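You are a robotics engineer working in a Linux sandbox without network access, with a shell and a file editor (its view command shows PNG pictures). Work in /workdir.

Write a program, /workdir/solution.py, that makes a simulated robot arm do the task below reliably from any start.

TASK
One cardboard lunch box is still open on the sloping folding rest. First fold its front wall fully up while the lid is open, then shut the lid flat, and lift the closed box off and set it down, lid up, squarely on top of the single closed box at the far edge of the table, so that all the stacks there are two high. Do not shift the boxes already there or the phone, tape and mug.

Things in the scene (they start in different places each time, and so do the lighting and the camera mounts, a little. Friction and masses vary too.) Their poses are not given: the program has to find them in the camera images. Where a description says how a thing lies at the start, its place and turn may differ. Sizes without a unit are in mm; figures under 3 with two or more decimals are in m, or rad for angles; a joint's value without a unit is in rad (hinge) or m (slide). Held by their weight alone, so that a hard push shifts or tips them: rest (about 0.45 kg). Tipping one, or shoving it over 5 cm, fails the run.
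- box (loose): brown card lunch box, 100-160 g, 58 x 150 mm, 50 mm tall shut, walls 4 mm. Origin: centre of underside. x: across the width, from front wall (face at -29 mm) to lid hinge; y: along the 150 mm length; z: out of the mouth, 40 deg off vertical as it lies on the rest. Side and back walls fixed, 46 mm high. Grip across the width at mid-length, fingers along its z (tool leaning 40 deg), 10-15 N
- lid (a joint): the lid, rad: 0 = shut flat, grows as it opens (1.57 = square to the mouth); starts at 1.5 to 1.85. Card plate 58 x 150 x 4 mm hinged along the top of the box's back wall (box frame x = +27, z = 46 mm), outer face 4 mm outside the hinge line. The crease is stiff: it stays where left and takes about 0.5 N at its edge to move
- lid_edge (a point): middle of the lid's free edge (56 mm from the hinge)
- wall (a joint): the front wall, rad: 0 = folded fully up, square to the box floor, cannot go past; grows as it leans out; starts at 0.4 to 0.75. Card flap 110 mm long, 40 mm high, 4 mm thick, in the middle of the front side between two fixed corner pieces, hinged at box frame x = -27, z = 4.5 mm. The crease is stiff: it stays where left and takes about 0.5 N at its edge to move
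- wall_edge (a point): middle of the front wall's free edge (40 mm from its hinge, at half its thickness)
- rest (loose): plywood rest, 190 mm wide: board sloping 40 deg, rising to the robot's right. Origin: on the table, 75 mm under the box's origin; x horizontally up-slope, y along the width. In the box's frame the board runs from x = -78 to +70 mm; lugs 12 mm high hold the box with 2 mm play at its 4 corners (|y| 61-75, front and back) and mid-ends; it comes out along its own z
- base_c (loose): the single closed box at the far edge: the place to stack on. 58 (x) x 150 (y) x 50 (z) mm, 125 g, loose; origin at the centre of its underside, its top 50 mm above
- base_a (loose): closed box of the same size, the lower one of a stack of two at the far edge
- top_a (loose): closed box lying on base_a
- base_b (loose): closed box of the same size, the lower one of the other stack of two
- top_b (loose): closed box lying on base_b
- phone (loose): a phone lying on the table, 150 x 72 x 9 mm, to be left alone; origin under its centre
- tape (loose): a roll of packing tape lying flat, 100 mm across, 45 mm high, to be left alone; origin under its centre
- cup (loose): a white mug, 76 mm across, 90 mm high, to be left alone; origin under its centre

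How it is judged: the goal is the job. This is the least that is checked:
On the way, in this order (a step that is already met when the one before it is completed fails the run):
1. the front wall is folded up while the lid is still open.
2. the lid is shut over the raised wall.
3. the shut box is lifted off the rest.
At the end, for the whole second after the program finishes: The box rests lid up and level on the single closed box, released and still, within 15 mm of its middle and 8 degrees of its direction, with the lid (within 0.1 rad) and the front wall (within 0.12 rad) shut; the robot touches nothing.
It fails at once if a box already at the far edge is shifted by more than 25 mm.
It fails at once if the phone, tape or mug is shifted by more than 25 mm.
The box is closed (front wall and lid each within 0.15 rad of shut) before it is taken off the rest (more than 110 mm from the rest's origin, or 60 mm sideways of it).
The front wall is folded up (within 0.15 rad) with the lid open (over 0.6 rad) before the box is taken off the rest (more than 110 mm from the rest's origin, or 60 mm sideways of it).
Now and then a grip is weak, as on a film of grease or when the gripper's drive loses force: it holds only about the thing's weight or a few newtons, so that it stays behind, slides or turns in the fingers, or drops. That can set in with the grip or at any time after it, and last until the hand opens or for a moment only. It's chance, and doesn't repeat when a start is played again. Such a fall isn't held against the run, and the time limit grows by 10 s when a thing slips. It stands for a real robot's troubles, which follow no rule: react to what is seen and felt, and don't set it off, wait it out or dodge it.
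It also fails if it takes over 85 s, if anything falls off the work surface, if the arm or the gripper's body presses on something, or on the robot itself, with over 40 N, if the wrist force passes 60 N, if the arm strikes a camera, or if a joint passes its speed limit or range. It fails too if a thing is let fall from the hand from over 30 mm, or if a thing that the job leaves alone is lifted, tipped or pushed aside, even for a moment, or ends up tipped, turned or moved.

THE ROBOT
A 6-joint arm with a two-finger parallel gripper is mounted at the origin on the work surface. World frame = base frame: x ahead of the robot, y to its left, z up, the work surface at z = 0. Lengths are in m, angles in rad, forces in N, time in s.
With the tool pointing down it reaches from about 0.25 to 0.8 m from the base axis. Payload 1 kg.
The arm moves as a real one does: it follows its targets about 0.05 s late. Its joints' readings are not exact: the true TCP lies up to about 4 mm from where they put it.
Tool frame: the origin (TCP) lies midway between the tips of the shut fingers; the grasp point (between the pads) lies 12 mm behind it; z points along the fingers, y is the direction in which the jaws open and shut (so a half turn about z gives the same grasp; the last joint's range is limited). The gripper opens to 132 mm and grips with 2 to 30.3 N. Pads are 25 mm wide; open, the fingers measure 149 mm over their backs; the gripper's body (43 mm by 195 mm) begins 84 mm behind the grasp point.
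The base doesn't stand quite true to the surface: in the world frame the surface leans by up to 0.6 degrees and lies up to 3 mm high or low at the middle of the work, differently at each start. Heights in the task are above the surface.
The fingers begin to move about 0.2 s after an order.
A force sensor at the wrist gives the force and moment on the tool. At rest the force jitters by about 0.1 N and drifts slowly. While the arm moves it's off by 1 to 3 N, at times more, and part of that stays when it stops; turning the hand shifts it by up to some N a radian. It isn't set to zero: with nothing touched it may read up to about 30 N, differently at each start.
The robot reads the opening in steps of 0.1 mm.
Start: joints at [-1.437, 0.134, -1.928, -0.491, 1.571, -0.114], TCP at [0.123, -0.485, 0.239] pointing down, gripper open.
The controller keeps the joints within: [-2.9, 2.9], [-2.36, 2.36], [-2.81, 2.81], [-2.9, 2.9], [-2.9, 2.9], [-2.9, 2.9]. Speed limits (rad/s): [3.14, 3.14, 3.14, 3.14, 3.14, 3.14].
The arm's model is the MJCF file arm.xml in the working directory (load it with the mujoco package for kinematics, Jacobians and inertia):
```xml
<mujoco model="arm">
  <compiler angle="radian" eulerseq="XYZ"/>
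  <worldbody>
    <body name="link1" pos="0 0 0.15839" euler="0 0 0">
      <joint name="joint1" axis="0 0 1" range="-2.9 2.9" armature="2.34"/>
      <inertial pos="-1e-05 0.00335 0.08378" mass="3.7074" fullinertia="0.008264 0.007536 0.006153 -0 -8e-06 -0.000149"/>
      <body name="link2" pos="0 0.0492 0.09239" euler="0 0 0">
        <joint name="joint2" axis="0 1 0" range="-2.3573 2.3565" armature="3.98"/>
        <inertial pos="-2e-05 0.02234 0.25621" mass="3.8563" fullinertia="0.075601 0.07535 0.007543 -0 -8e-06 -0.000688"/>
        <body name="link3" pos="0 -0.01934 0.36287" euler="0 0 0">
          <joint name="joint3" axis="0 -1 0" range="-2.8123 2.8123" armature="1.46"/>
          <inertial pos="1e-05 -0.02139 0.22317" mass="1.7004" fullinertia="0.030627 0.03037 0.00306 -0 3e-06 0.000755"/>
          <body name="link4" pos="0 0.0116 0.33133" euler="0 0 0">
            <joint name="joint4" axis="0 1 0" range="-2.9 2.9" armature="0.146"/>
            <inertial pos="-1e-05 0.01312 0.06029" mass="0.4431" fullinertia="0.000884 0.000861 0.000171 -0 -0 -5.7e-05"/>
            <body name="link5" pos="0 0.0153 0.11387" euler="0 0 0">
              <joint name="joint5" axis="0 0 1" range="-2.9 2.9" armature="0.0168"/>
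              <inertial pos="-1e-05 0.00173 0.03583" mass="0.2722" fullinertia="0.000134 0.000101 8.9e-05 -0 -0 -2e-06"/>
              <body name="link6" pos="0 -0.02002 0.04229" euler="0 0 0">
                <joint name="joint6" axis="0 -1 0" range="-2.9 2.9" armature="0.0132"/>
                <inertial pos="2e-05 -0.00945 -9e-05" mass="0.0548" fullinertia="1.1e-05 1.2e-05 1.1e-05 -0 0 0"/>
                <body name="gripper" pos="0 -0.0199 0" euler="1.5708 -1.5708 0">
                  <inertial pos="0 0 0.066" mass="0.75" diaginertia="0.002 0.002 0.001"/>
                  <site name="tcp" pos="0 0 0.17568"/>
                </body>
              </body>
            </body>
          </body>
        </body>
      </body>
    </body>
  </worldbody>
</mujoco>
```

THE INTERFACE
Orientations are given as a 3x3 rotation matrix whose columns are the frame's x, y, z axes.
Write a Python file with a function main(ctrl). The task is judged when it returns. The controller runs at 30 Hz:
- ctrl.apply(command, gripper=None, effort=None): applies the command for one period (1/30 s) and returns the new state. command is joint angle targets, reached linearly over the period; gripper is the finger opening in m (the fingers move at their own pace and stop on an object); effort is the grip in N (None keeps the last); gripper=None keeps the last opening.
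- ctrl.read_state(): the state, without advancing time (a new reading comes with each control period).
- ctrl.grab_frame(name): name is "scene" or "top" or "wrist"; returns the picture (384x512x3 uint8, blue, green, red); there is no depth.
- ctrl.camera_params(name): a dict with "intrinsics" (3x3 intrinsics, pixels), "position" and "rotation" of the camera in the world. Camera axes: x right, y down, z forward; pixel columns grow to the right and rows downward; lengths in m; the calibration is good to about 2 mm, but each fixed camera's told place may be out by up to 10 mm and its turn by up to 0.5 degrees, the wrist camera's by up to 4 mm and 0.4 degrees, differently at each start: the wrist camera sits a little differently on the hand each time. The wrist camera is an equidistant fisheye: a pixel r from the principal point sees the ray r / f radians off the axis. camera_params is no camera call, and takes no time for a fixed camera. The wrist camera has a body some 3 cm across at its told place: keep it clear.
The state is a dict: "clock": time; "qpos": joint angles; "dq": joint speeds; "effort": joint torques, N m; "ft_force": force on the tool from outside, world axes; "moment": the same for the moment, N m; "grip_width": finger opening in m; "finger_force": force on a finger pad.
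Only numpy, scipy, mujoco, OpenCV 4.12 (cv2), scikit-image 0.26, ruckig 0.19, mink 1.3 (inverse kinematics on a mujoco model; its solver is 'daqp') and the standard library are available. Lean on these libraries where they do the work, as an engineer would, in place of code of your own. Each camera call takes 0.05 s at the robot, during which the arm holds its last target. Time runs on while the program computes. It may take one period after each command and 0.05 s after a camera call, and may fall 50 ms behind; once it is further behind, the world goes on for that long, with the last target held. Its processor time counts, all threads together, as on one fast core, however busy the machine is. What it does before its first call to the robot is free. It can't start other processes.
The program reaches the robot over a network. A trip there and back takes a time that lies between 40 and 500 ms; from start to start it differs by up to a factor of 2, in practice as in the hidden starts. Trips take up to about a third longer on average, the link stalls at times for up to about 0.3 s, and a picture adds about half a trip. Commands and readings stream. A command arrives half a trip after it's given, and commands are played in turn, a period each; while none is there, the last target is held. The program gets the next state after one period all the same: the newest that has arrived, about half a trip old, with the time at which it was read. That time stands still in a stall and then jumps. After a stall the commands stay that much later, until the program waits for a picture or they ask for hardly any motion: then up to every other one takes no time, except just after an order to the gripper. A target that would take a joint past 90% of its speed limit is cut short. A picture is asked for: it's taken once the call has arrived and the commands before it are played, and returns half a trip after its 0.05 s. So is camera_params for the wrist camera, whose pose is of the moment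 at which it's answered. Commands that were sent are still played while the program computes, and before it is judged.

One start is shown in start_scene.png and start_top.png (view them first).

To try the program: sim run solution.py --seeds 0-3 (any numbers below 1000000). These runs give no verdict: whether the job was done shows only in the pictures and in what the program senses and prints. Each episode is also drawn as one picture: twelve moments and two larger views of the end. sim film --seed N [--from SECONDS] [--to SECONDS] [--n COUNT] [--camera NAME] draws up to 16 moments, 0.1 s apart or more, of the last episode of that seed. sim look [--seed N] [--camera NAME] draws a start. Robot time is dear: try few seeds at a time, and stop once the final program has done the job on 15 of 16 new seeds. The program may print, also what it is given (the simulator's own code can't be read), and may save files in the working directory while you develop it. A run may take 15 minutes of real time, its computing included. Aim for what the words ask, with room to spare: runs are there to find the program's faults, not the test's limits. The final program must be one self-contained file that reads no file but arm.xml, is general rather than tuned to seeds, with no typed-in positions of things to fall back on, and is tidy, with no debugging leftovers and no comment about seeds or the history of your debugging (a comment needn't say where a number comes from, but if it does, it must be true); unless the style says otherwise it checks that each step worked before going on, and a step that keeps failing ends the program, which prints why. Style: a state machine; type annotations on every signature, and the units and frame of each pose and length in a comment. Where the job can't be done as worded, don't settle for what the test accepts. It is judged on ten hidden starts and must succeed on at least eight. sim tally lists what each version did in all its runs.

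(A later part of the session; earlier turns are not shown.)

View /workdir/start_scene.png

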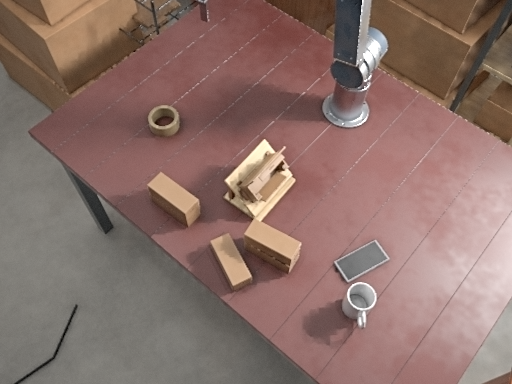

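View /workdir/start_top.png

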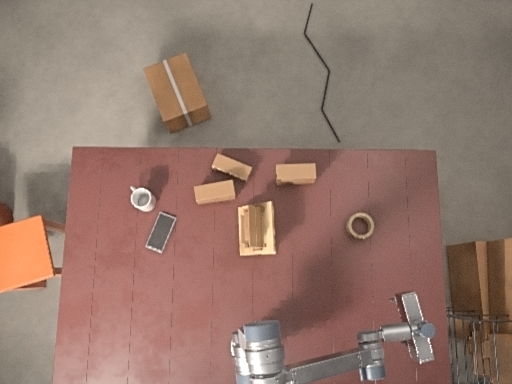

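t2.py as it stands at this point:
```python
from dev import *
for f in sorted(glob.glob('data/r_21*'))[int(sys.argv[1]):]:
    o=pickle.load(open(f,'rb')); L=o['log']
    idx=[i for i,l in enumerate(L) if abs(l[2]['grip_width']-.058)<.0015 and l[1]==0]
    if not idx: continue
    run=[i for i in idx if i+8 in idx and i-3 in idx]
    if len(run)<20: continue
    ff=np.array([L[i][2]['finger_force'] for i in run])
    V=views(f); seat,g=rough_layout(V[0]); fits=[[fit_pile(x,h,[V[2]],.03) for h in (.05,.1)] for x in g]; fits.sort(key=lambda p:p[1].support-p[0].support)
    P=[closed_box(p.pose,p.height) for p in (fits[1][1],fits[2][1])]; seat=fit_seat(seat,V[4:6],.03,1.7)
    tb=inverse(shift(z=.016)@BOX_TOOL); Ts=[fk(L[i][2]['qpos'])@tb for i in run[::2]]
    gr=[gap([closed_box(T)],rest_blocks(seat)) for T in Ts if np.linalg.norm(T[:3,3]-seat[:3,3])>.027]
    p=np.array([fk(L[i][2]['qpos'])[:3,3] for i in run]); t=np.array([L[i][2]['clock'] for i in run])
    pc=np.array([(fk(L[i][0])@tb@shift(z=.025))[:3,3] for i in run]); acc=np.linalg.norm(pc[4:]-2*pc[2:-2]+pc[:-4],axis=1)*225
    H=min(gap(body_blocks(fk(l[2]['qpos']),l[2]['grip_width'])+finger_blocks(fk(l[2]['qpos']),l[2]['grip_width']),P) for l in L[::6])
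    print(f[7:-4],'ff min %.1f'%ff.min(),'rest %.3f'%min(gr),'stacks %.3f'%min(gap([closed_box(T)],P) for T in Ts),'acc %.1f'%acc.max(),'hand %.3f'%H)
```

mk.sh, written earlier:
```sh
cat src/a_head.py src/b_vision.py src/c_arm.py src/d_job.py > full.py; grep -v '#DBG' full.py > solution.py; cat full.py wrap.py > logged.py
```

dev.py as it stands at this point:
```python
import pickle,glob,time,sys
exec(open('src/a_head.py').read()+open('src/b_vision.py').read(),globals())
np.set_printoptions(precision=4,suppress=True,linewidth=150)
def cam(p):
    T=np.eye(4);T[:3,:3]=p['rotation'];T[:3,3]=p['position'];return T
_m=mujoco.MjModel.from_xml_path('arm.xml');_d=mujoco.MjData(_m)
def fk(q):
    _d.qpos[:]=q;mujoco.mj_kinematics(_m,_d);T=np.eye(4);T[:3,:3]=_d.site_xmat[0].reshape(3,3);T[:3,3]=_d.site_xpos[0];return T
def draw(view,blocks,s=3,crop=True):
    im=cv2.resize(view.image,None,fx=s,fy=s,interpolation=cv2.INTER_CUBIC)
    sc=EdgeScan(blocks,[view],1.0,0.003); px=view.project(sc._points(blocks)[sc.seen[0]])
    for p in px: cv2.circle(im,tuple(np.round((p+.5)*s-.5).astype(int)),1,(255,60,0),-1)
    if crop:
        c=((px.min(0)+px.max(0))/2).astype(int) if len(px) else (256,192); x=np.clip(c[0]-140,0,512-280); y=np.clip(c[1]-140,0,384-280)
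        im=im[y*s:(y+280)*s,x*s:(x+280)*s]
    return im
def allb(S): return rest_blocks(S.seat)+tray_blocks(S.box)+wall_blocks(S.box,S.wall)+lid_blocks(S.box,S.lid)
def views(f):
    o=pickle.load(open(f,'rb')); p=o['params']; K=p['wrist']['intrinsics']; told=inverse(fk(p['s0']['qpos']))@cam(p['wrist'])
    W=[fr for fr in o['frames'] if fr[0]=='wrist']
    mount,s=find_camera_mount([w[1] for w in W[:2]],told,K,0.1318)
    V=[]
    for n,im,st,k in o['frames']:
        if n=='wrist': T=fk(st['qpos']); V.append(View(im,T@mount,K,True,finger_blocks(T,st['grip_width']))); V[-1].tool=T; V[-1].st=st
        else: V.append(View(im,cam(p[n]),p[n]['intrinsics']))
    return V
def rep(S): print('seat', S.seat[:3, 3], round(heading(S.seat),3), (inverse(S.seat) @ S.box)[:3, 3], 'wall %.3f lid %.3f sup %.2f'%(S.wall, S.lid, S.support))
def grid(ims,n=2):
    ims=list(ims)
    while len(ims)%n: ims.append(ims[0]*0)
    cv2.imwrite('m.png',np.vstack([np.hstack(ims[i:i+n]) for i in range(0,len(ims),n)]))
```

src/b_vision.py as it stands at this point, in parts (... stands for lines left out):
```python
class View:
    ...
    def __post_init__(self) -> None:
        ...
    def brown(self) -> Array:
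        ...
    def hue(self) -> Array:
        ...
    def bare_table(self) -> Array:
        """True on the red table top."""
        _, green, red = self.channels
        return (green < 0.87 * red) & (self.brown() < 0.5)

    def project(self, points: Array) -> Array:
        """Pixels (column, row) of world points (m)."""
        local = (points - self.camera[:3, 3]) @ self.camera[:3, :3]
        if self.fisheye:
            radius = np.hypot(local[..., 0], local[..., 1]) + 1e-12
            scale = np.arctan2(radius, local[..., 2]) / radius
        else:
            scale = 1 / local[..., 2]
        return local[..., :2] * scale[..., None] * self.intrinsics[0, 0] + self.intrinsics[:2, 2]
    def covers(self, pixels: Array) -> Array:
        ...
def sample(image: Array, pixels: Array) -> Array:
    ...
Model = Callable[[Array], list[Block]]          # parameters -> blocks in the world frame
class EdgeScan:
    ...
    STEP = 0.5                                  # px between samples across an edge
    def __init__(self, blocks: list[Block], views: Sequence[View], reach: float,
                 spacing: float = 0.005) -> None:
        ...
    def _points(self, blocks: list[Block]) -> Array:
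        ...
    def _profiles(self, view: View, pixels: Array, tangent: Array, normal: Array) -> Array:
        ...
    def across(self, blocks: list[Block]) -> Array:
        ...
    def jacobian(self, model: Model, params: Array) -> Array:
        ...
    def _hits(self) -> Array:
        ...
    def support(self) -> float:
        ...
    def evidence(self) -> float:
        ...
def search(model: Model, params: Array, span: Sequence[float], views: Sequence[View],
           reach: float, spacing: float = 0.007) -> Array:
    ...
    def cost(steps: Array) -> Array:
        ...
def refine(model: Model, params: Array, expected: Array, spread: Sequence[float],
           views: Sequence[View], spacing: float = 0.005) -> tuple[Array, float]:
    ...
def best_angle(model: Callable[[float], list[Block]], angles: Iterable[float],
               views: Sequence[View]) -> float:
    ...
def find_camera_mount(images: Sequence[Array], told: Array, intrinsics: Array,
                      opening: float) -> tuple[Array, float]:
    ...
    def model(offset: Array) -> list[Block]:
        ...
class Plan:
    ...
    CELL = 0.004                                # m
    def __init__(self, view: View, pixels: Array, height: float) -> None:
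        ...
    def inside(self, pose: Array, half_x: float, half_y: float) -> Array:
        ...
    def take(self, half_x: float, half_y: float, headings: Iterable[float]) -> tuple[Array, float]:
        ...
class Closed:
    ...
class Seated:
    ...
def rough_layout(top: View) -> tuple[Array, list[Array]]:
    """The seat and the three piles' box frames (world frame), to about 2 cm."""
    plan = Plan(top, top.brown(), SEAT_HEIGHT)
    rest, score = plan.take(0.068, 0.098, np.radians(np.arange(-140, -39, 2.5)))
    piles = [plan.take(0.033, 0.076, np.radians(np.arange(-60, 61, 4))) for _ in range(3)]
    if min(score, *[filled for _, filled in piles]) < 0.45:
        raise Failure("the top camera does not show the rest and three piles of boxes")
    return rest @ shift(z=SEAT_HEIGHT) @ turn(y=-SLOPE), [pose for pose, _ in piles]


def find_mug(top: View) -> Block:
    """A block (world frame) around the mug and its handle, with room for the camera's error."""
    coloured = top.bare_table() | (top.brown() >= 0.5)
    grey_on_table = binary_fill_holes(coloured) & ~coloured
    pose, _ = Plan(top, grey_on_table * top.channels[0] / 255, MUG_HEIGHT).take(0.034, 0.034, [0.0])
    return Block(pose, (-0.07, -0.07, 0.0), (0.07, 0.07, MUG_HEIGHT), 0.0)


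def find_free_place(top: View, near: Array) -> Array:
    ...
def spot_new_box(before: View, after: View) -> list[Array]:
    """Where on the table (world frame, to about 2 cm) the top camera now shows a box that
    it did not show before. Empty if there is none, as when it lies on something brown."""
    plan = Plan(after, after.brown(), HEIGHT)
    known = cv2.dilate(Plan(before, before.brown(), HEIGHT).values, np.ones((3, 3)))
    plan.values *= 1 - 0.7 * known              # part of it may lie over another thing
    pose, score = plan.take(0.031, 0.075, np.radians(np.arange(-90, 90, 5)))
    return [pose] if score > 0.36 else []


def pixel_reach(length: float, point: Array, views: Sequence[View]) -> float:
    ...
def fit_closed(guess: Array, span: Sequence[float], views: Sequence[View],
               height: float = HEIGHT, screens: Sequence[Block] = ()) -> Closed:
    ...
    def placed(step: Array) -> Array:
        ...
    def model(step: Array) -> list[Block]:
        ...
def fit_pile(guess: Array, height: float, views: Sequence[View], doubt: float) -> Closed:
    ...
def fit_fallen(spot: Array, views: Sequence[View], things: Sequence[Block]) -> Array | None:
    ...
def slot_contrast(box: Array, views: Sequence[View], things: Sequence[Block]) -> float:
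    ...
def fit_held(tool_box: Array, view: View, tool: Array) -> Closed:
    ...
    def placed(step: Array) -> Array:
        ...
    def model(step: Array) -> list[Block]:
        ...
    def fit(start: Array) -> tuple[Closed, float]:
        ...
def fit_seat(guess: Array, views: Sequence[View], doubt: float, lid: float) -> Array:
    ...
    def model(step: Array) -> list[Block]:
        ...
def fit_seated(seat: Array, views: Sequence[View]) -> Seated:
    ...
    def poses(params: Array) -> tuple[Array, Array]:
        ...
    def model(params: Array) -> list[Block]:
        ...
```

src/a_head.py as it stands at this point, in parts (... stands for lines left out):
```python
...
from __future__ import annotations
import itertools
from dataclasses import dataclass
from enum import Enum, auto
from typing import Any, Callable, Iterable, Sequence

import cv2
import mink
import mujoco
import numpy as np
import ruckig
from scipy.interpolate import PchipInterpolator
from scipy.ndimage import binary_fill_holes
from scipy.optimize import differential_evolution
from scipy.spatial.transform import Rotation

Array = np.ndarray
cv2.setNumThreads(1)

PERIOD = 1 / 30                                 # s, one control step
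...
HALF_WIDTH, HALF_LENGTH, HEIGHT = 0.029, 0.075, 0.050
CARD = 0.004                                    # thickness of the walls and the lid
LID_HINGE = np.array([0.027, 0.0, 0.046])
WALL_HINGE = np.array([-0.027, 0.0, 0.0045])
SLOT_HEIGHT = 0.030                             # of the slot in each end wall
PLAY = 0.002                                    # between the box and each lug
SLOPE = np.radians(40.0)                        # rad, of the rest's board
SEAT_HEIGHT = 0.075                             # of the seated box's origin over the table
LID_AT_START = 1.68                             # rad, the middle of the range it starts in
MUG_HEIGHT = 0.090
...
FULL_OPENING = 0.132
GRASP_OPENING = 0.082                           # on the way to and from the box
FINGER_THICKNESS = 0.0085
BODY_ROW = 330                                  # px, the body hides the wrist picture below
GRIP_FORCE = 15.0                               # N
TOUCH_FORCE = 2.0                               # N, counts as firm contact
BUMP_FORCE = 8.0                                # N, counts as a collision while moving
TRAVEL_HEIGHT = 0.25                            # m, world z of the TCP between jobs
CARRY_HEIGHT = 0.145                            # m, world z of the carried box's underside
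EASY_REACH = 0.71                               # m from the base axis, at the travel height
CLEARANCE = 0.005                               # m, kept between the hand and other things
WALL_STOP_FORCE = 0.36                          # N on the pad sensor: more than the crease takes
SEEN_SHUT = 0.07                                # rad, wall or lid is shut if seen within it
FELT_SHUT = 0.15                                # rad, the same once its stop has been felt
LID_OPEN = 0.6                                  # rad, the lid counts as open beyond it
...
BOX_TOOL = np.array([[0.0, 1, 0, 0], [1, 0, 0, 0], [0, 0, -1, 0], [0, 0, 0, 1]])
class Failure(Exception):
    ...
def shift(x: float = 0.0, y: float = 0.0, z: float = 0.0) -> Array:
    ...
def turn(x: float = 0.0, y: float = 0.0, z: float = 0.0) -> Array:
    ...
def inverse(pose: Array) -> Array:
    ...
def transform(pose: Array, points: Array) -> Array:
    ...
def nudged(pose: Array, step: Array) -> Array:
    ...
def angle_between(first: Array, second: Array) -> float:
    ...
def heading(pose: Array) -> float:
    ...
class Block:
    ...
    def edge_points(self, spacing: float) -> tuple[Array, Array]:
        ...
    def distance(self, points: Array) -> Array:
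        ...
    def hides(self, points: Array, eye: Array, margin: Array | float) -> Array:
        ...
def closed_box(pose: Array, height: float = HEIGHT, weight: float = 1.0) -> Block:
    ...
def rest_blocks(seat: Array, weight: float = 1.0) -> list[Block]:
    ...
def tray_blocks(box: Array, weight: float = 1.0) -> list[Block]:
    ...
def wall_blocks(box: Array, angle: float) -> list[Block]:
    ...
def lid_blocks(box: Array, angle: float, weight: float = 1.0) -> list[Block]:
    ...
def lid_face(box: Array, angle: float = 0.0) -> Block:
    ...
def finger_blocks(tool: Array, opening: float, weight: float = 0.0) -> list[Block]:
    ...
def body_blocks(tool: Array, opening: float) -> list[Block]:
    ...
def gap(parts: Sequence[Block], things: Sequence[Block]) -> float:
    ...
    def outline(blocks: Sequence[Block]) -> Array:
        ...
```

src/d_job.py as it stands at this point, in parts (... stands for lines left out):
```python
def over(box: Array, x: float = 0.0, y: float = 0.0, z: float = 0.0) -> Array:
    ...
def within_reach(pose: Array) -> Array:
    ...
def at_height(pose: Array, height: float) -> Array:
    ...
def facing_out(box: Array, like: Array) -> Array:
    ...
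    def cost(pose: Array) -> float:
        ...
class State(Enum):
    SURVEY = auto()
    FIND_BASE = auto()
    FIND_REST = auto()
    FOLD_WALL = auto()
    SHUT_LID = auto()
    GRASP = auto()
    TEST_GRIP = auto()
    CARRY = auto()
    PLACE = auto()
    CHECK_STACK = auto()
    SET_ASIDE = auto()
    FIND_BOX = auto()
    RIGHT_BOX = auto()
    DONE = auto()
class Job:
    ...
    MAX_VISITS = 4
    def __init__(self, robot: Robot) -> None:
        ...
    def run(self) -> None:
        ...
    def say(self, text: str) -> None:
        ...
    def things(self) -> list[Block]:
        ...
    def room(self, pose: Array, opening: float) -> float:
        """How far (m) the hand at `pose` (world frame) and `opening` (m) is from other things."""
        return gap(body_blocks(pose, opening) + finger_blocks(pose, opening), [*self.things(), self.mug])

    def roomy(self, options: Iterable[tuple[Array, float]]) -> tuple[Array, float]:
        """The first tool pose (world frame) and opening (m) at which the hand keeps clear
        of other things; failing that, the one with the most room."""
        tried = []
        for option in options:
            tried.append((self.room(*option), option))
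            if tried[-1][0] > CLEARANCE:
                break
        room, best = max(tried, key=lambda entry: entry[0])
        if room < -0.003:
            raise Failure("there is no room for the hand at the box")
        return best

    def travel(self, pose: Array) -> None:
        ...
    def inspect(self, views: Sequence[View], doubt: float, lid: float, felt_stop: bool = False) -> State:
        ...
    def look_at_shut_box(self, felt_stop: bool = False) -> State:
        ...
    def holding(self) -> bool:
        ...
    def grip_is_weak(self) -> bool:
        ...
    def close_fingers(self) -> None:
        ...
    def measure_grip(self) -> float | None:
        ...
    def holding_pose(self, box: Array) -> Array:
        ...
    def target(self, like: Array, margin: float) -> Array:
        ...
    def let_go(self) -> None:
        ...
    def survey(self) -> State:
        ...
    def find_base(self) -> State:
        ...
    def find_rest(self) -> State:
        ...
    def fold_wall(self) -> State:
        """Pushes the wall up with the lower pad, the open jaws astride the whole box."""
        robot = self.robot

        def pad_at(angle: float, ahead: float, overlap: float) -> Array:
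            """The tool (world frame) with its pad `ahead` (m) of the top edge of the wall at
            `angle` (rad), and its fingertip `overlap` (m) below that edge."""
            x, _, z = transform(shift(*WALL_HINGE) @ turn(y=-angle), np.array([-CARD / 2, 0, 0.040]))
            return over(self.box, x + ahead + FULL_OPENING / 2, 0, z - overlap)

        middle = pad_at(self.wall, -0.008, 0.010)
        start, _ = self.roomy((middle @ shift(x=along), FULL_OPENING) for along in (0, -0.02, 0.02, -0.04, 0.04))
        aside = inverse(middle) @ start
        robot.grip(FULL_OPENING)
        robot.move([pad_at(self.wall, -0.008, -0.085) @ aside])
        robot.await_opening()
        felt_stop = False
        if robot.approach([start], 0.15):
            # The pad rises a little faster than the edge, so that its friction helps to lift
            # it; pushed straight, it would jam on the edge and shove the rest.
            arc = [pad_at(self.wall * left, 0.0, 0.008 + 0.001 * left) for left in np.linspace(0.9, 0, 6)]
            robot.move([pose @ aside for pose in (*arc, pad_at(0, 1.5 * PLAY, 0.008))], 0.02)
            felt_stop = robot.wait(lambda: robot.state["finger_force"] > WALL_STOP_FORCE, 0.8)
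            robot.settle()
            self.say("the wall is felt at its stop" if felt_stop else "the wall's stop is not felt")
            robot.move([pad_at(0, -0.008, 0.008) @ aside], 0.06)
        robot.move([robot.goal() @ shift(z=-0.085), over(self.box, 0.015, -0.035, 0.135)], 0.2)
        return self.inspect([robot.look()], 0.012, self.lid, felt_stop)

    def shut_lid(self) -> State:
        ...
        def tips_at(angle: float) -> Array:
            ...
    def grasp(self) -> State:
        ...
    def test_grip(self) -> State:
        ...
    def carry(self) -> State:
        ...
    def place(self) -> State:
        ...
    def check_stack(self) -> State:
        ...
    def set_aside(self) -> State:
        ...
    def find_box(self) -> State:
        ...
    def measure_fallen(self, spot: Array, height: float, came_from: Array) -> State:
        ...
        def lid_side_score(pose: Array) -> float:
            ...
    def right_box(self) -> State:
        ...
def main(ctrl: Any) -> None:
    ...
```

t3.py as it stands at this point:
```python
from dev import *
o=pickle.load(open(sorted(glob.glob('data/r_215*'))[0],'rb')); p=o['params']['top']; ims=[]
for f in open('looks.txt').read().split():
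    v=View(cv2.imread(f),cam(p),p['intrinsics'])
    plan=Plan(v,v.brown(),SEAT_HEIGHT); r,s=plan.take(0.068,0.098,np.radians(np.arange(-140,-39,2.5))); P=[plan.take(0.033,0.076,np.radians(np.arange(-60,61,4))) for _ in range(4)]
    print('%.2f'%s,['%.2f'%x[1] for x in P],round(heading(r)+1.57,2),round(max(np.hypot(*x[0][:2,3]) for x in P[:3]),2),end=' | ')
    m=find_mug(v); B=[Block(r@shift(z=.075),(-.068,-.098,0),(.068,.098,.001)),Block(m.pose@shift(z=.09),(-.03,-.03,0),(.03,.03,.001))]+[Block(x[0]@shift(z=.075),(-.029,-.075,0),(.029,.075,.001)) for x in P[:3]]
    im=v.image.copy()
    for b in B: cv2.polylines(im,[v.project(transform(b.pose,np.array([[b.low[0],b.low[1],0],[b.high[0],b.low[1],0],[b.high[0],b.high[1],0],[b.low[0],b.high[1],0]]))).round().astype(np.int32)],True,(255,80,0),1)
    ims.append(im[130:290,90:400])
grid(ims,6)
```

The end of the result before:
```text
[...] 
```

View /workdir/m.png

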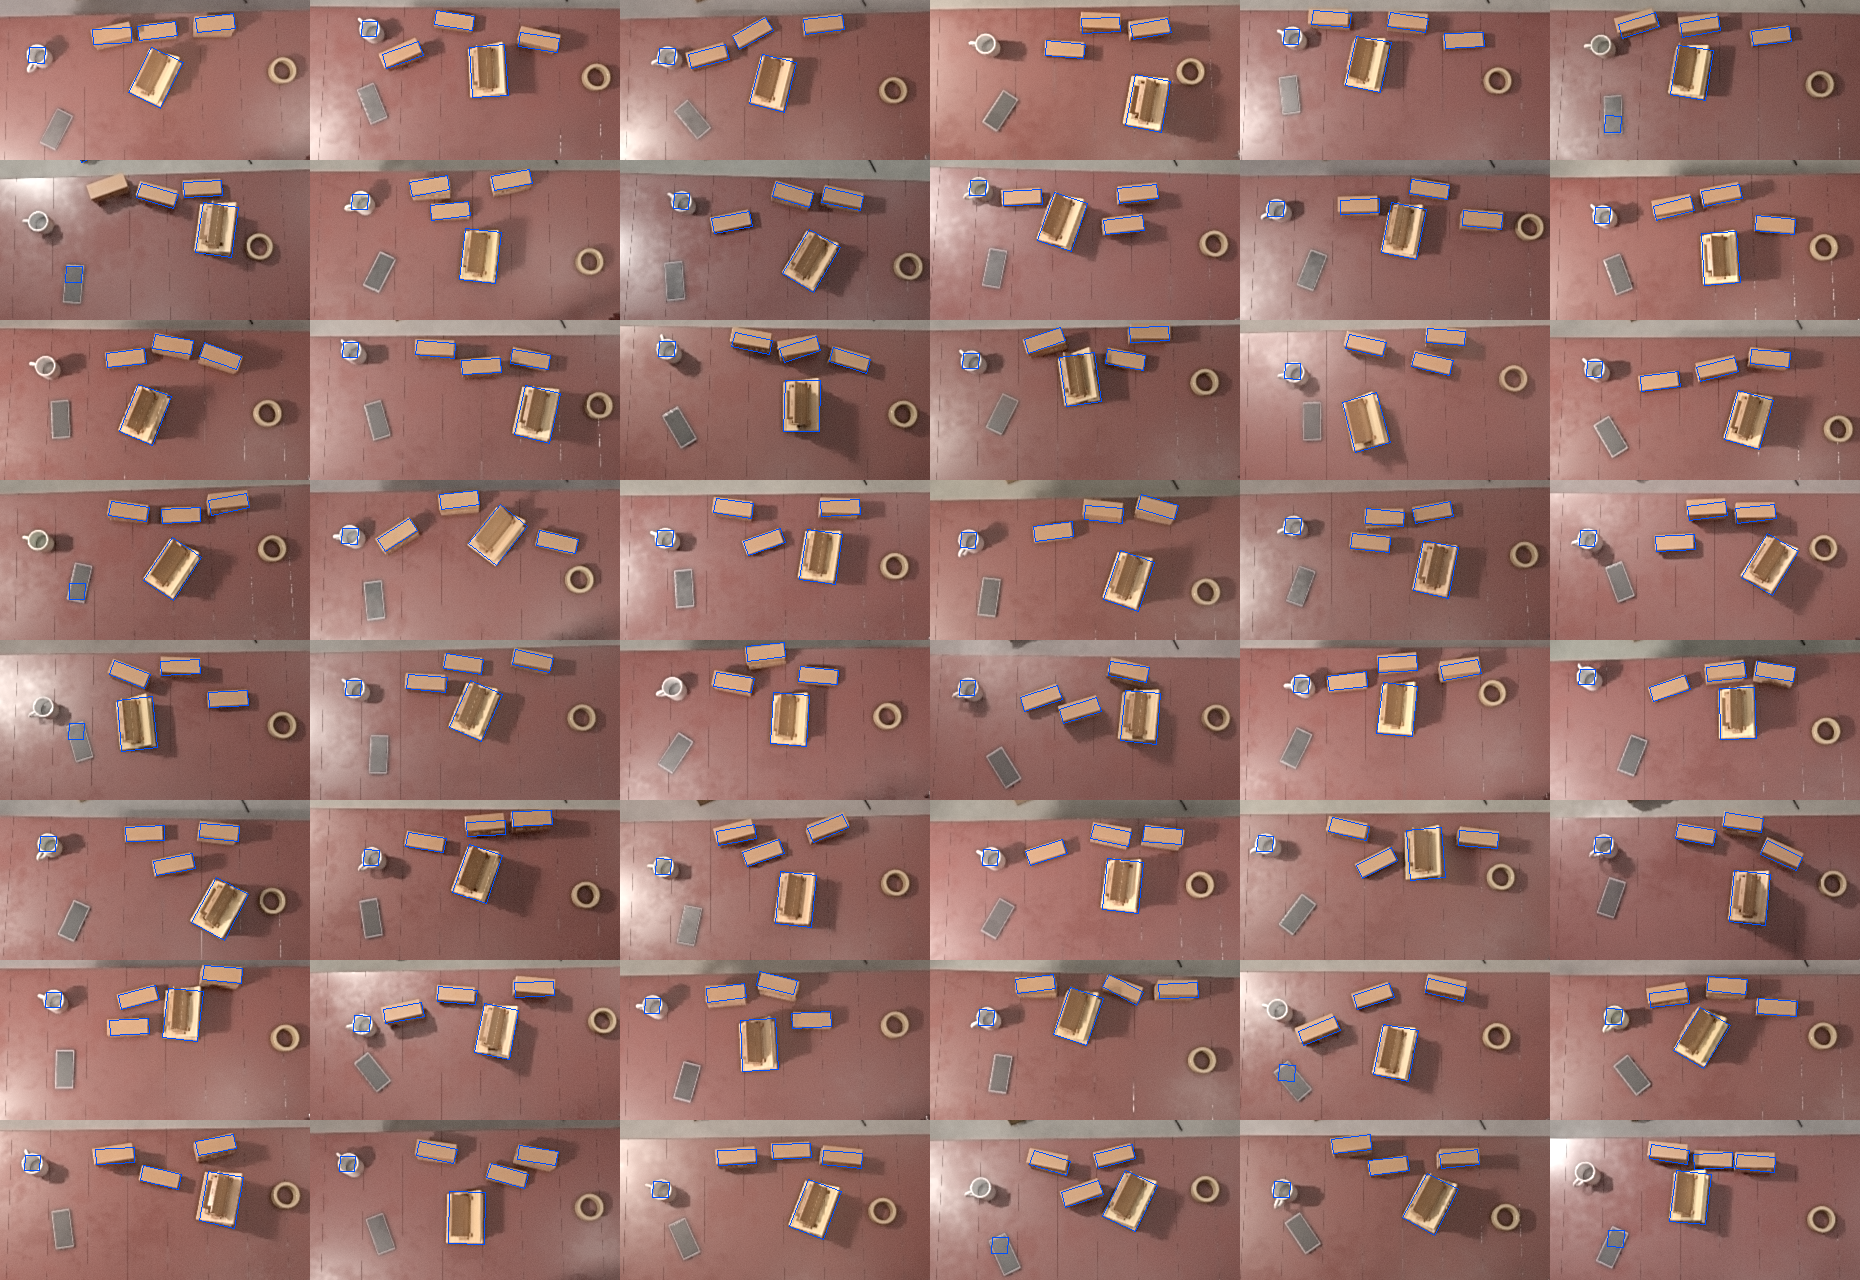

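```bash
cd /workdir; python - <<'E'
def sub(s,a,b):
    assert a in s,a
    return s.replace(a,b)
s=open('src/b_vision.py').read()
s=sub(s,'''        return (green < 0.87 * red) & (self.brown() < 0.5)
''','''        return (green < 0.87 * red) & (self.brown() < 0.5)

    def table_outline(self, margin: int) -> Array:
        """1 inside the table's outline grown by `margin` (px), else 0."""
        bare = cv2.morphologyEx(self.bare_table().astype(np.uint8), cv2.MORPH_OPEN, np.ones((7, 7)))
        contours, _ = cv2.findContours(bare, cv2.RETR_EXTERNAL, cv2.CHAIN_APPROX_SIMPLE)
        if not contours:
            raise Failure("the top camera does not show the table")
        inside = cv2.fillConvexPoly(np.zeros_like(bare), cv2.convexHull(max(contours, key=cv2.contourArea)), 1)
        return cv2.dilate(inside, np.ones((2 * margin + 1, 2 * margin + 1)))
''')
s=sub(s,"Plan(top, top.brown(), SEAT_HEIGHT)","Plan(top, top.brown() * top.table_outline(12), SEAT_HEIGHT)")
s=sub(s,'''    coloured = top.bare_table() | (top.brown() >= 0.5)
    grey_on_table = binary_fill_holes(coloured) & ~coloured
    pose, _ = Plan(top, grey_on_table * top.channels[0] / 255, MUG_HEIGHT).take(0.034, 0.034, [0.0])
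''','''    blue, _, red = top.channels
    grey = cv2.morphologyEx(blue * (blue > 0.72 * red) / 255, cv2.MORPH_TOPHAT, np.ones((27, 27)))
    plan = Plan(top, grey * top.table_outline(0), MUG_HEIGHT)
    plan.values[plan.points[..., 0] < 0.28] = 0          # the arm itself shows there
    pose, _ = plan.take(0.034, 0.034, [0.0])
''')
open('src/b_vision.py','w').write(s)
s=open('src/a_head.py').read()
s=sub(s,"from scipy.ndimage import binary_fill_holes\n","")
open('src/a_head.py','w').write(s)
s=open('src/d_job.py').read()
s=sub(s,'''from other things."""
        return gap(body_blocks(pose, opening) + finger_blocks(pose, opening), [*self.things(), self.mug])''','''from other things.
        The mug counts only after a fall: until then the gripper's body stays above it."""
        things = self.things() + ([find_mug(self.first_top)] if self.has_fallen else [])
        return gap(body_blocks(pose, opening) + finger_blocks(pose, opening), things)''').replace("[find_mug(self.first_top)] if","[self.mug] if")
open('src/d_job.py','w').write(s)
E
sh mk.sh; sed -i 's/Plan(v,v.brown(),SEAT/Plan(v,v.brown()*v.table_outline(12),SEAT/' t3.py; python - <<'E'
s=open('/workdir/t3.py').read()
s=s.replace("    print('%.2f'%s,['%.2f'%x[1] for x in P],round(heading(r)+1.57,2),round(max(np.hypot(*x[0][:2,3]) for x in P[:3]),2),end=' | ')","""    seat=r@shift(z=.075)@turn(y=-SLOPE); T=[closed_box(x[0],.1) for x in P[:3]]
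    rm=lambda x,y,z,o: gap(body_blocks(seat@shift(x,y,z)@BOX_TOOL,o)+finger_blocks(seat@shift(x,y,z)@BOX_TOOL,o),T)
    print('%.2f %.2f %.2f'%(s,P[2][1],P[3][1]),int(1e3*max(rm(0,y,.0225,.132) for y in (0,-.02,-.04))),int(1e3*max(rm(0,0,z,.082) for z in (.016,.03))),int(1e3*min(rm(-.025,-.035,.135,.132),rm(-.02,0,.115,.082))),end=' | ')""")
open('/workdir/t3.py','w').write(s)
E
python t3.py
```

View /workdir/m.png

```text
0.84 0.75 0.43 44 48 62 | 0.86 0.77 0.44 44 66 84 | 0.88 0.82 0.43 44 40 61 | 0.79 0.78 0.48 44 66 114 | 0.89 0.83 0.39 44 66 109 | 0.85 0.78 0.43 44 66 108 | 0.83 0.70 0.37 44 41 67 | 0.87 0.78 0.39 44 66 114 | 0.88 0.81 0.40 44 66 70 | 0.90 0.86 0.41 35 8 24 | 0.87 0.82 0.45 44 18 37 | 0.83 0.81 0.48 44 66 114 | 0.86 0.75 0.44 44 66 114 | 0.82 0.83 0.46 44 66 101 | 0.84 0.76 0.47 44 66 114 | 0.81 0.77 0.48 44 66 114 | 0.90 0.82 0.34 44 66 114 | 0.85 0.79 0.46 44 66 91 | 0.86 0.76 0.46 44 66 79 | 0.84 0.76 0.39 29 8 30 | 0.86 0.82 0.42 40 9 32 | 0.82 0.73 0.45 44 66 98 | 0.85 0.79 0.46 44 30 60 | 0.86 0.80 0.40 44 59 79 | 0.88 0.80 0.43 44 66 114 | 0.82 0.83 0.41 30 8 22 | 0.87 0.77 0.44 44 66 88 | 0.78 0.77 0.40 21 8 26 | 0.86 0.79 0.43 44 50 68 | 0.85 0.76 0.43 44 66 85 | 0.84 0.82 0.43 44 50 61 | 0.84 0.77 0.47 44 17 39 | 0.88 0.79 0.44 44 66 108 | 0.86 0.76 0.43 44 66 95 | 0.79 0.79 0.41 -3 8 14 | 0.85 0.78 0.38 44 66 114 | 0.81 0.76 0.48 6 9 14 | 0.88 0.81 0.42 44 58 73 | 0.88 0.73 0.45 44 66 114 | 0.83 0.76 0.44 44 32 55 | 0.88 0.80 0.42 44 62 63 | 0.83 0.75 0.45 44 28 55 | 0.74 0.76 0.48 29 15 34 | 0.85 0.76 0.37 44 66 114 | 0.80 0.77 0.44 44 66 100 | 0.86 0.84 0.41 -3 8 14 | 0.81 0.79 0.46 44 29 55 | 0.88 0.79 0.35 44 66 114 |
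```

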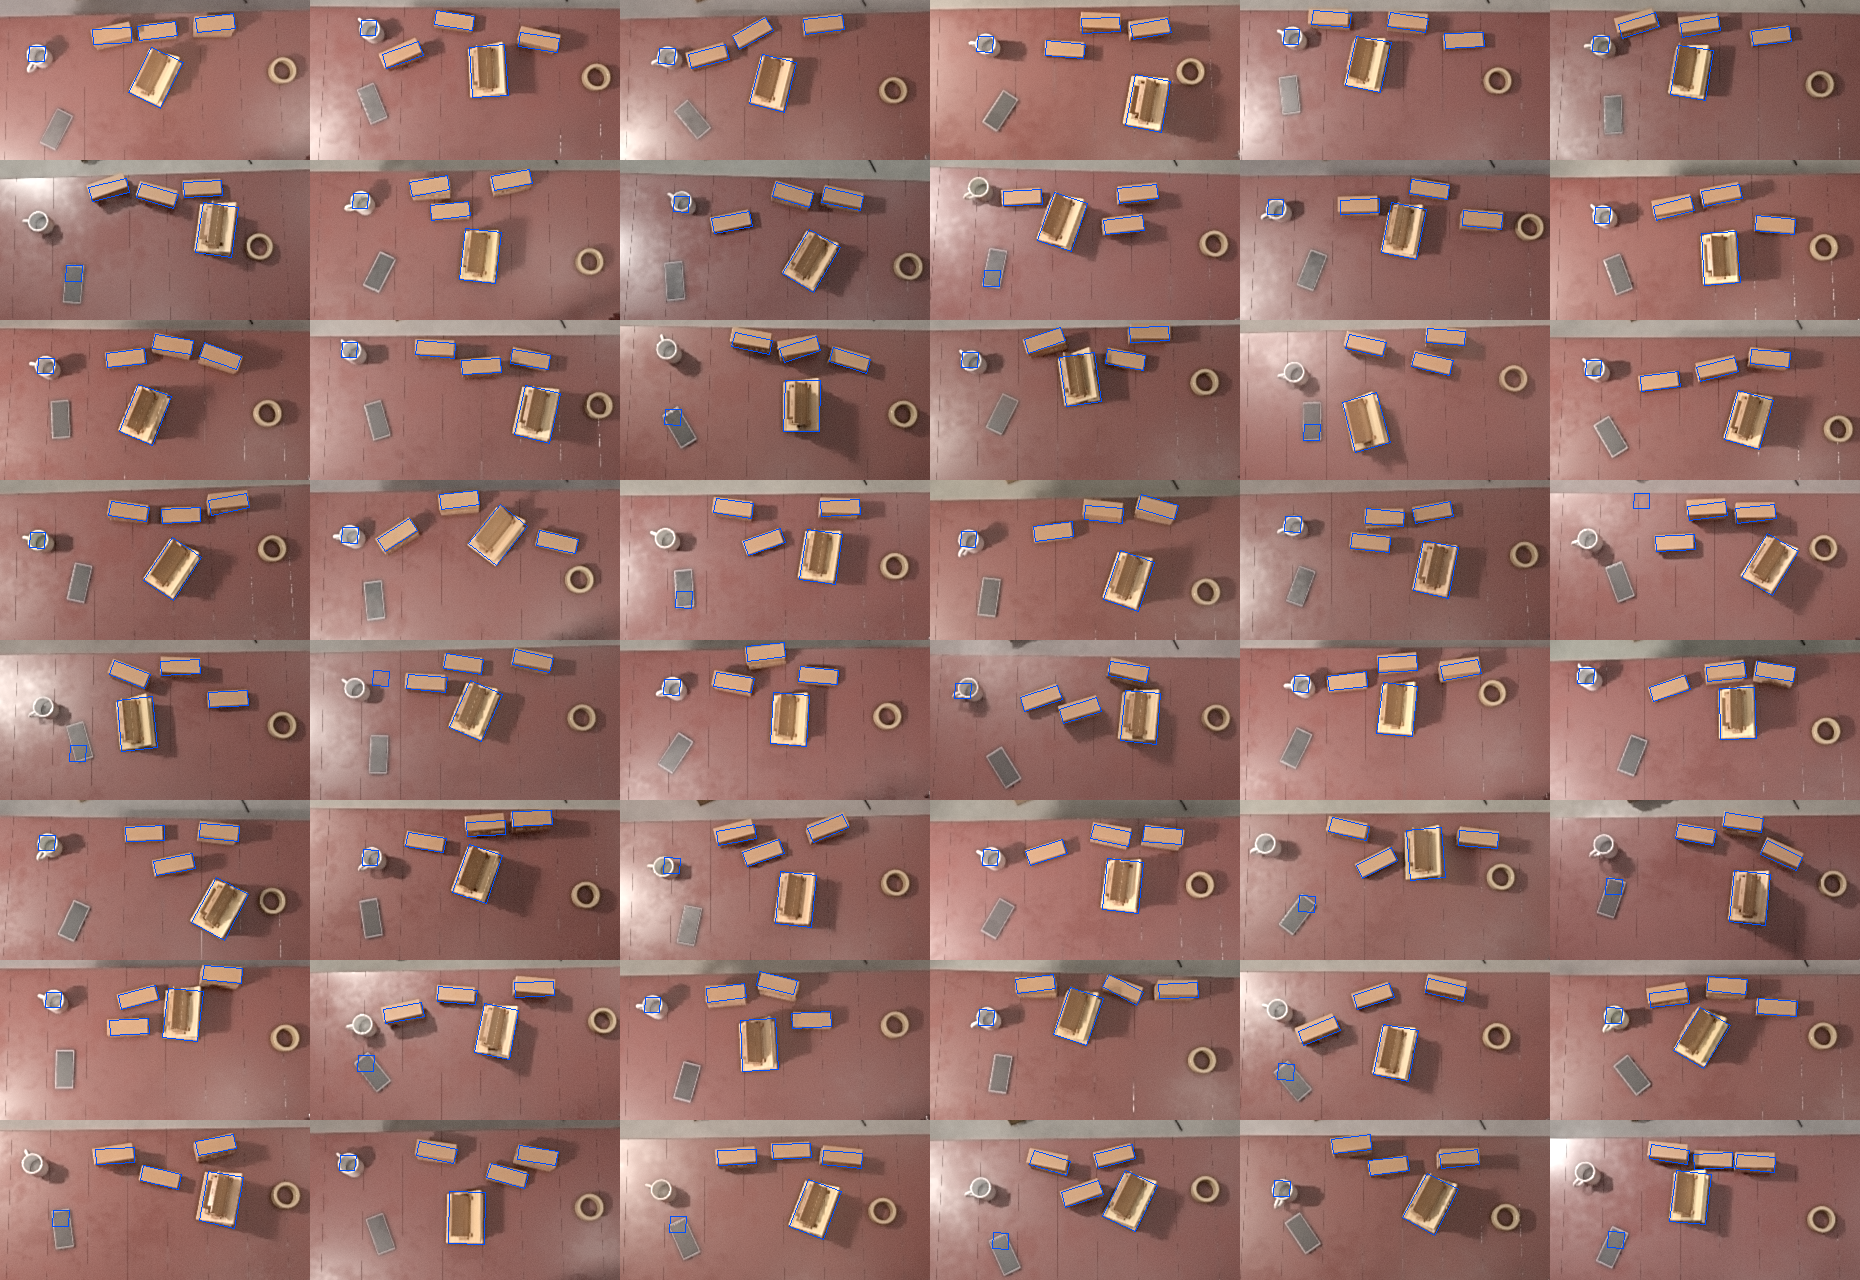

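```bash
cd /workdir; python - <<'E'
def sub(s,a,b):
    assert a in s,a
    return s.replace(a,b)
s=open('src/b_vision.py').read()
a=s.index("    blue, _, red = top.channels\n    grey"); b=s.index("    return Block(pose, (-0.07")
s=s[:a]+'''    plan = Plan(top, top.channels[0], MUG_HEIGHT)
    radius = np.hypot(*np.meshgrid(*[np.arange(-13, 14) * plan.CELL] * 2))
    rim, beside = np.abs(radius - 0.036) < 0.003, np.abs(np.abs(radius - 0.036) - 0.011) < 0.003
    scores = cv2.filter2D(plan.values, -1, (rim / rim.sum() - beside / beside.sum()).astype(np.float32))
    pose = shift(*plan.points.reshape(-1, 3)[scores.argmax(), :2])
'''+s[b:]
s=sub(s,'''"""A block (world frame) around the mug and its handle, with room for the camera's error."""''','''"""A block (world frame) around the mug, which is known by its white rim, with room for
    its handle and the camera's error."""''')
s=sub(s,'''def table_outline(self, margin: int) -> Array:
        """1 inside the table's outline grown by `margin` (px), else 0."""''','''def over_table(self) -> Array:
        """1 inside the table's outline, grown by 12 px for things that stand at its edge."""''').replace("np.ones((2 * margin + 1, 2 * margin + 1))","np.ones((25, 25))").replace("top.table_outline(12)","top.over_table()")
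s=sub(s,"Plan(after, after.brown(), HEIGHT)","Plan(after, after.brown() * before.over_table(), HEIGHT)")
open('src/b_vision.py','w').write(s)
s=open('src/d_job.py').read()
s=sub(s,'''        start, _ = self.roomy((middle @ shift(x=along), FULL_OPENING) for along in (0, -0.02, 0.02, -0.04, 0.04))
''','''        start, _ = self.roomy((middle @ shift(x=along) @ turn(y=tilt), FULL_OPENING) for along, tilt
                              in ((0, 0), (-0.02, 0), (0.02, 0), (-0.04, 0), (-0.04, 0.22), (0.04, 0)))
''')
s=sub(s,"room < -0.003","room < -CLEARANCE")
open('src/d_job.py','w').write(s)
E
sh mk.sh; sed -i 's/table_outline(12)/over_table()/' t3.py; python t3.py >/dev/null; sim run logged.py --seeds 106,134,145,136 | grep -v -E "SURVEY|FIND_BASE|FIND_REST|drawn|printed|FOLD|GRASP|TEST|CARRY|PLACE|CHECK|SHUT"; python t2.py -4
```

View /workdir/m.png

```text
seed 106: ran (37.22 s, 1.33 s of it while the program computed)
  peaks (forces smoothed over 0.04 s; joint_speed as a share of its limit): {'wrist_N': 6.65, 'joint_speed': 0.56}
    [[0.85, 0.47], [0.56, 0.65], [0.5, 0.86]] [0.58  0.492]
      8.5 s  lid at 1.75 rad, wall at 0.76 rad
        0.7691774428775995 [ 0.5371 -0.1899  0.0727]
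     13.2 s  the wall is felt at its stop
     15.4 s  lid at 1.76 rad, wall at -0.00 rad
        0.7687605551002841 [ 0.5361 -0.1904  0.0713]
     21.5 s  the lid is firm at 0.03 rad
     23.2 s  lid at 0.08 rad
        0.7644052817504068 [ 0.5361 -0.1915  0.0716]
       grasp 0.082 [ 0.    -0.     0.016]
       held 0.740297882453255 [-0.0001  0.0005  0.014 ] -0.011440612989484138
     26.1 s  gripped 57.8 mm with 15.0 N
       held 0.7639156822925028 [-0.0004  0.0005  0.014 ] -0.0074223607076235746
       held 0.7342044743158485 [0.0004 0.0006 0.0145] -0.025102669762949625
     35.8 s  the box is 0.7 mm and 0.1 degrees off the base
        0.8335544768586216 [-0.0007  0.0001 -0.0006]
     35.8 s  done: the closed box lies on the single box
    data/r_215611482.pkl
seed 134: ran (34.93 s, 1.22 s of it while the program computed)
  peaks (forces smoothed over 0.04 s; joint_speed as a share of its limit): {'wrist_N': 6.61, 'joint_speed': 0.63}
    [[0.79, 0.47], [0.57, 0.68], [0.44, 0.57]] [0.636 0.512]
      7.8 s  lid at 1.58 rad, wall at 0.42 rad
        0.7709733378817464 [ 0.6002 -0.0829  0.0692]
     11.8 s  the wall is felt at its stop
     14.0 s  lid at 1.58 rad, wall at 0.00 rad
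        0.7207842137944954 [ 0.6003 -0.0825  0.0689]
     19.5 s  the lid is firm at 0.05 rad
     21.2 s  lid at 0.06 rad
        0.7519550578569183 [ 0.5998 -0.0829  0.0699]
       grasp 0.082 [ 0.    -0.     0.016]
       held 0.7511576494822899 [-0.0016  0.0005  0.0141] 0.0240300428243544
     23.9 s  gripped 57.8 mm with 15.0 N
       held 0.768976309026281 [-0.0015  0.0004  0.0141] 0.020440699324387312
       held 0.7791012303626283 [-0.0004  0.0003  0.0141] 0.004099159391641543
     33.5 s  the box is 0.8 mm and 0.0 degrees off the base
        0.8611980202686356 [-0.0005  0.0006 -0.0009]
     33.5 s  done: the closed box lies on the single box
    data/r_215611169.pkl
seed 145: ran (35.45 s, 1.24 s of it while the program computed)
  peaks (forces smoothed over 0.04 s; joint_speed as a share of its limit): {'wrist_N': 5.53, 'joint_speed': 0.51}
    [[0.84, 0.51], [0.57, 0.71], [0.55, 0.77]] [0.56 0.44]
      7.9 s  lid at 1.57 rad, wall at 0.57 rad
        0.8081091807449456 [ 0.5114 -0.1291  0.0735]
     12.5 s  the wall is felt at its stop
     14.8 s  lid at 1.57 rad, wall at 0.01 rad
        0.8190411547364572 [ 0.5112 -0.1292  0.0733]
     20.6 s  the lid is firm at 0.02 rad
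     22.3 s  lid at 0.05 rad
        0.833569666915215 [ 0.5108 -0.1296  0.0738]
       grasp 0.082 [-0.    0.    0.03]
       held 0.8015169489383698 [-0.0028  0.0006  0.0283] 0.042978136627539465
     24.9 s  gripped 57.9 mm with 15.0 N
       held 0.7982725068926811 [-0.0019  0.0005  0.0292] 0.02323709980591236
       held 0.755238556265831 [-0.0012  0.0004  0.0294] 0.01004833844332666
     34.1 s  the box is 1.0 mm and 0.1 degrees off the base
        0.8548954725265503 [-0.0008  0.0006 -0.0006]
     34.1 s  done: the closed box lies on the single box
    data/r_215611165.pkl
seed 136: ran (36.48 s, 1.62 s of it while the program computed)
  peaks (forces smoothed over 0.04 s; joint_speed as a share of its limit): {'wrist_N': 8.17, 'joint_speed': 0.62}
    [[0.81, 0.47], [0.55, 0.67], [0.56, 0.75]] [0.64  0.436]
      7.9 s  lid at 1.60 rad, wall at 0.76 rad
        0.7802760573831253 [ 0.5803 -0.0691  0.0717]
     12.6 s  the wall is felt at its stop
     14.8 s  lid at 1.60 rad, wall at 0.00 rad
        0.783740995660982 [ 0.5797 -0.0691  0.0712]
     20.6 s  the lid is firm at 0.04 rad
     22.4 s  lid at 0.07 rad
        0.7922293994262928 [ 0.5798 -0.0706  0.0714]
       grasp 0.082 [-0.     0.     0.016]
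       held 0.6936652767048641 [-0.0011  0.0003  0.0138] 0.011065423610659219
     25.1 s  gripped 57.8 mm with 15.0 N
       held 0.7266309310992559 [-0.0012  0.0004  0.0135] 0.010617168325395408
       held 0.716398594280084 [-0.0012  0.0004  0.0141] 0.01371590263204318
     35.1 s  the box is 2.0 mm and 0.1 degrees off the base
        0.850471059960055 [-0.0013  0.0016 -0.0009]
     35.1 s  done: the closed box lies on the single box
    data/r_215611911.pkl
4 run
215611165 ff min 15.0 rest 0.032 stacks 0.034 acc 1.8 hand 0.007
215611169 ff min 15.0 rest 0.032 stacks 0.045 acc 1.7 hand 0.040
215611482 ff min 15.0 rest 0.033 stacks 0.020 acc 1.8 hand 0.040
215611911 ff min 15.0 rest 0.031 stacks 0.043 acc 1.8 hand 0.011
```

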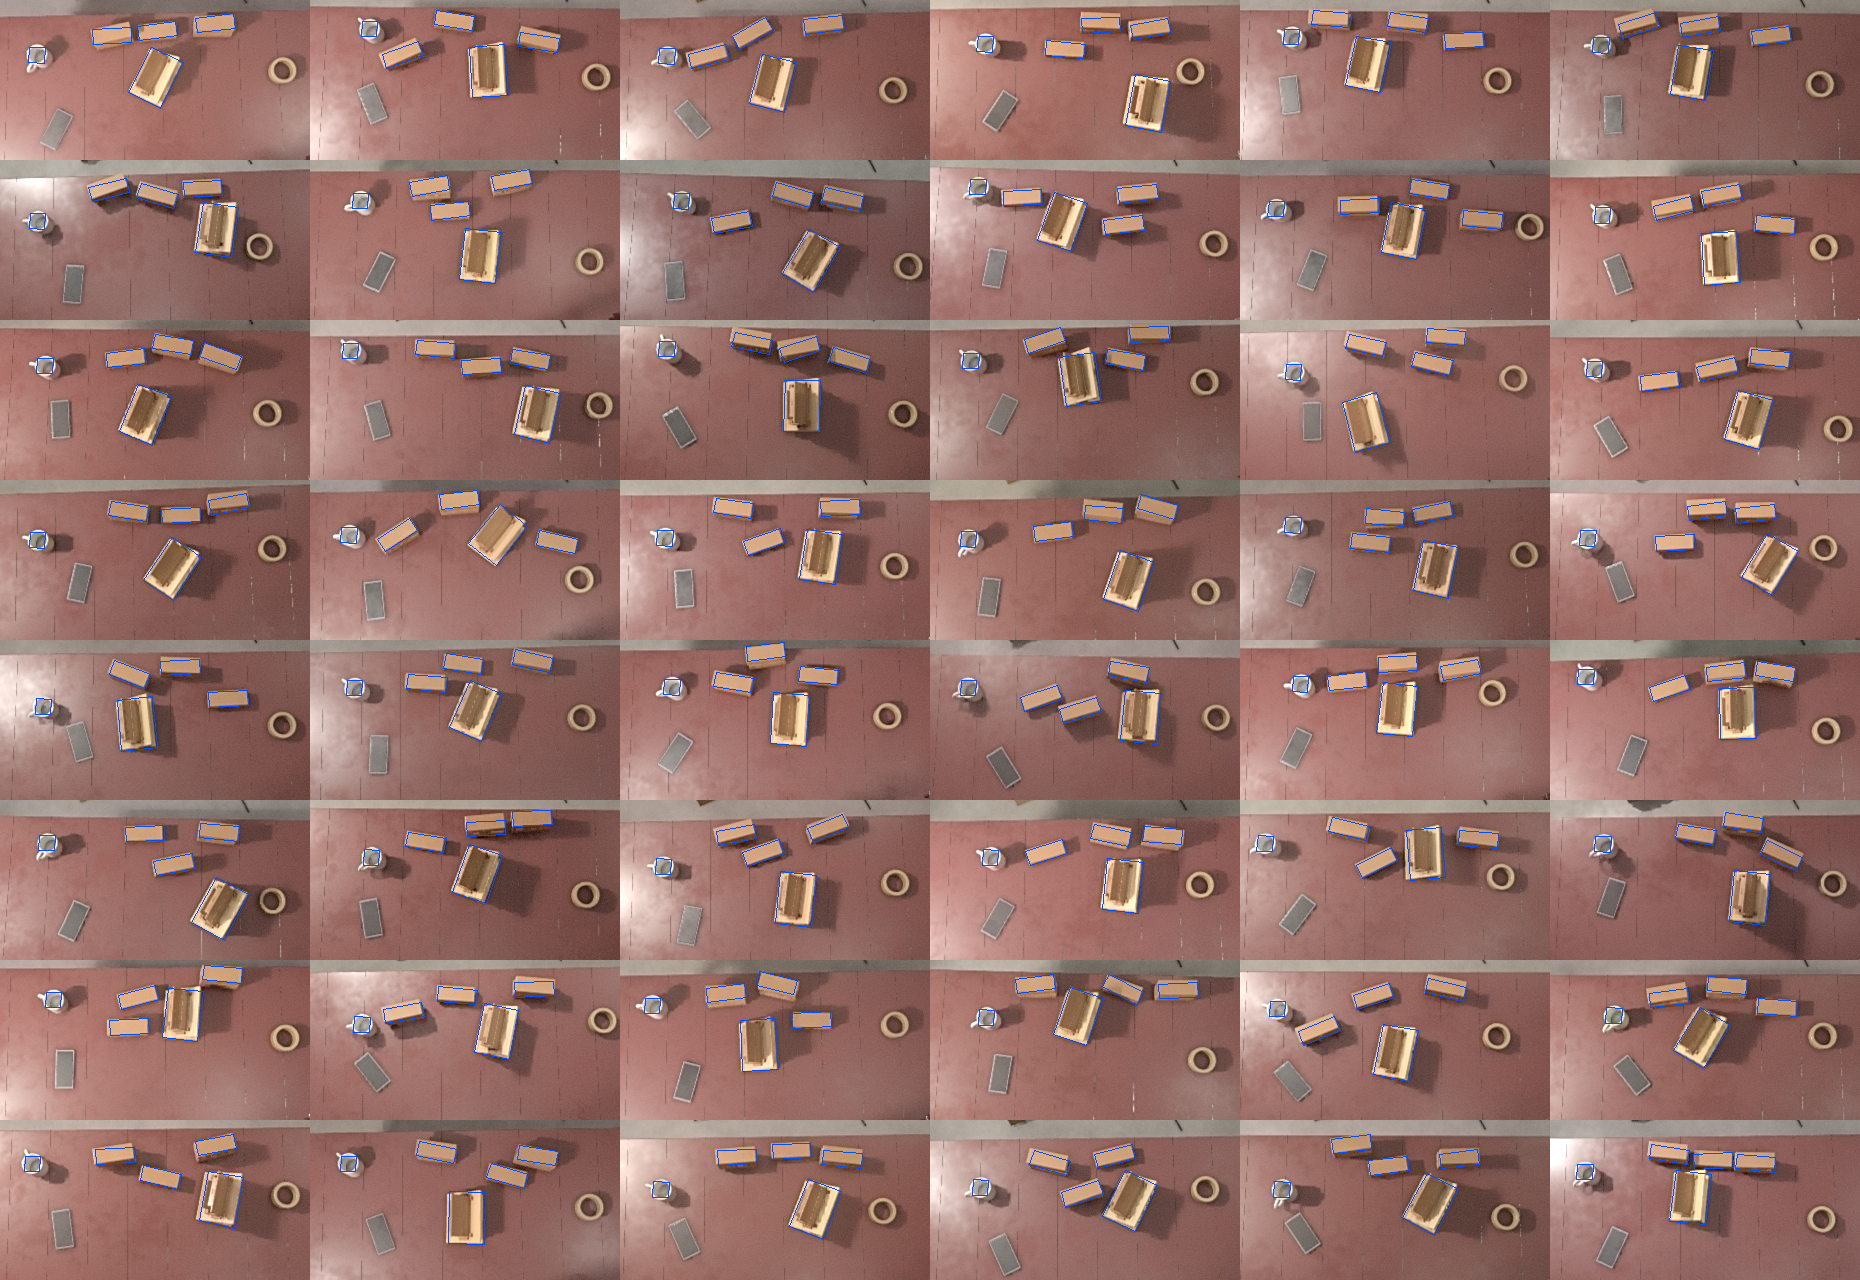

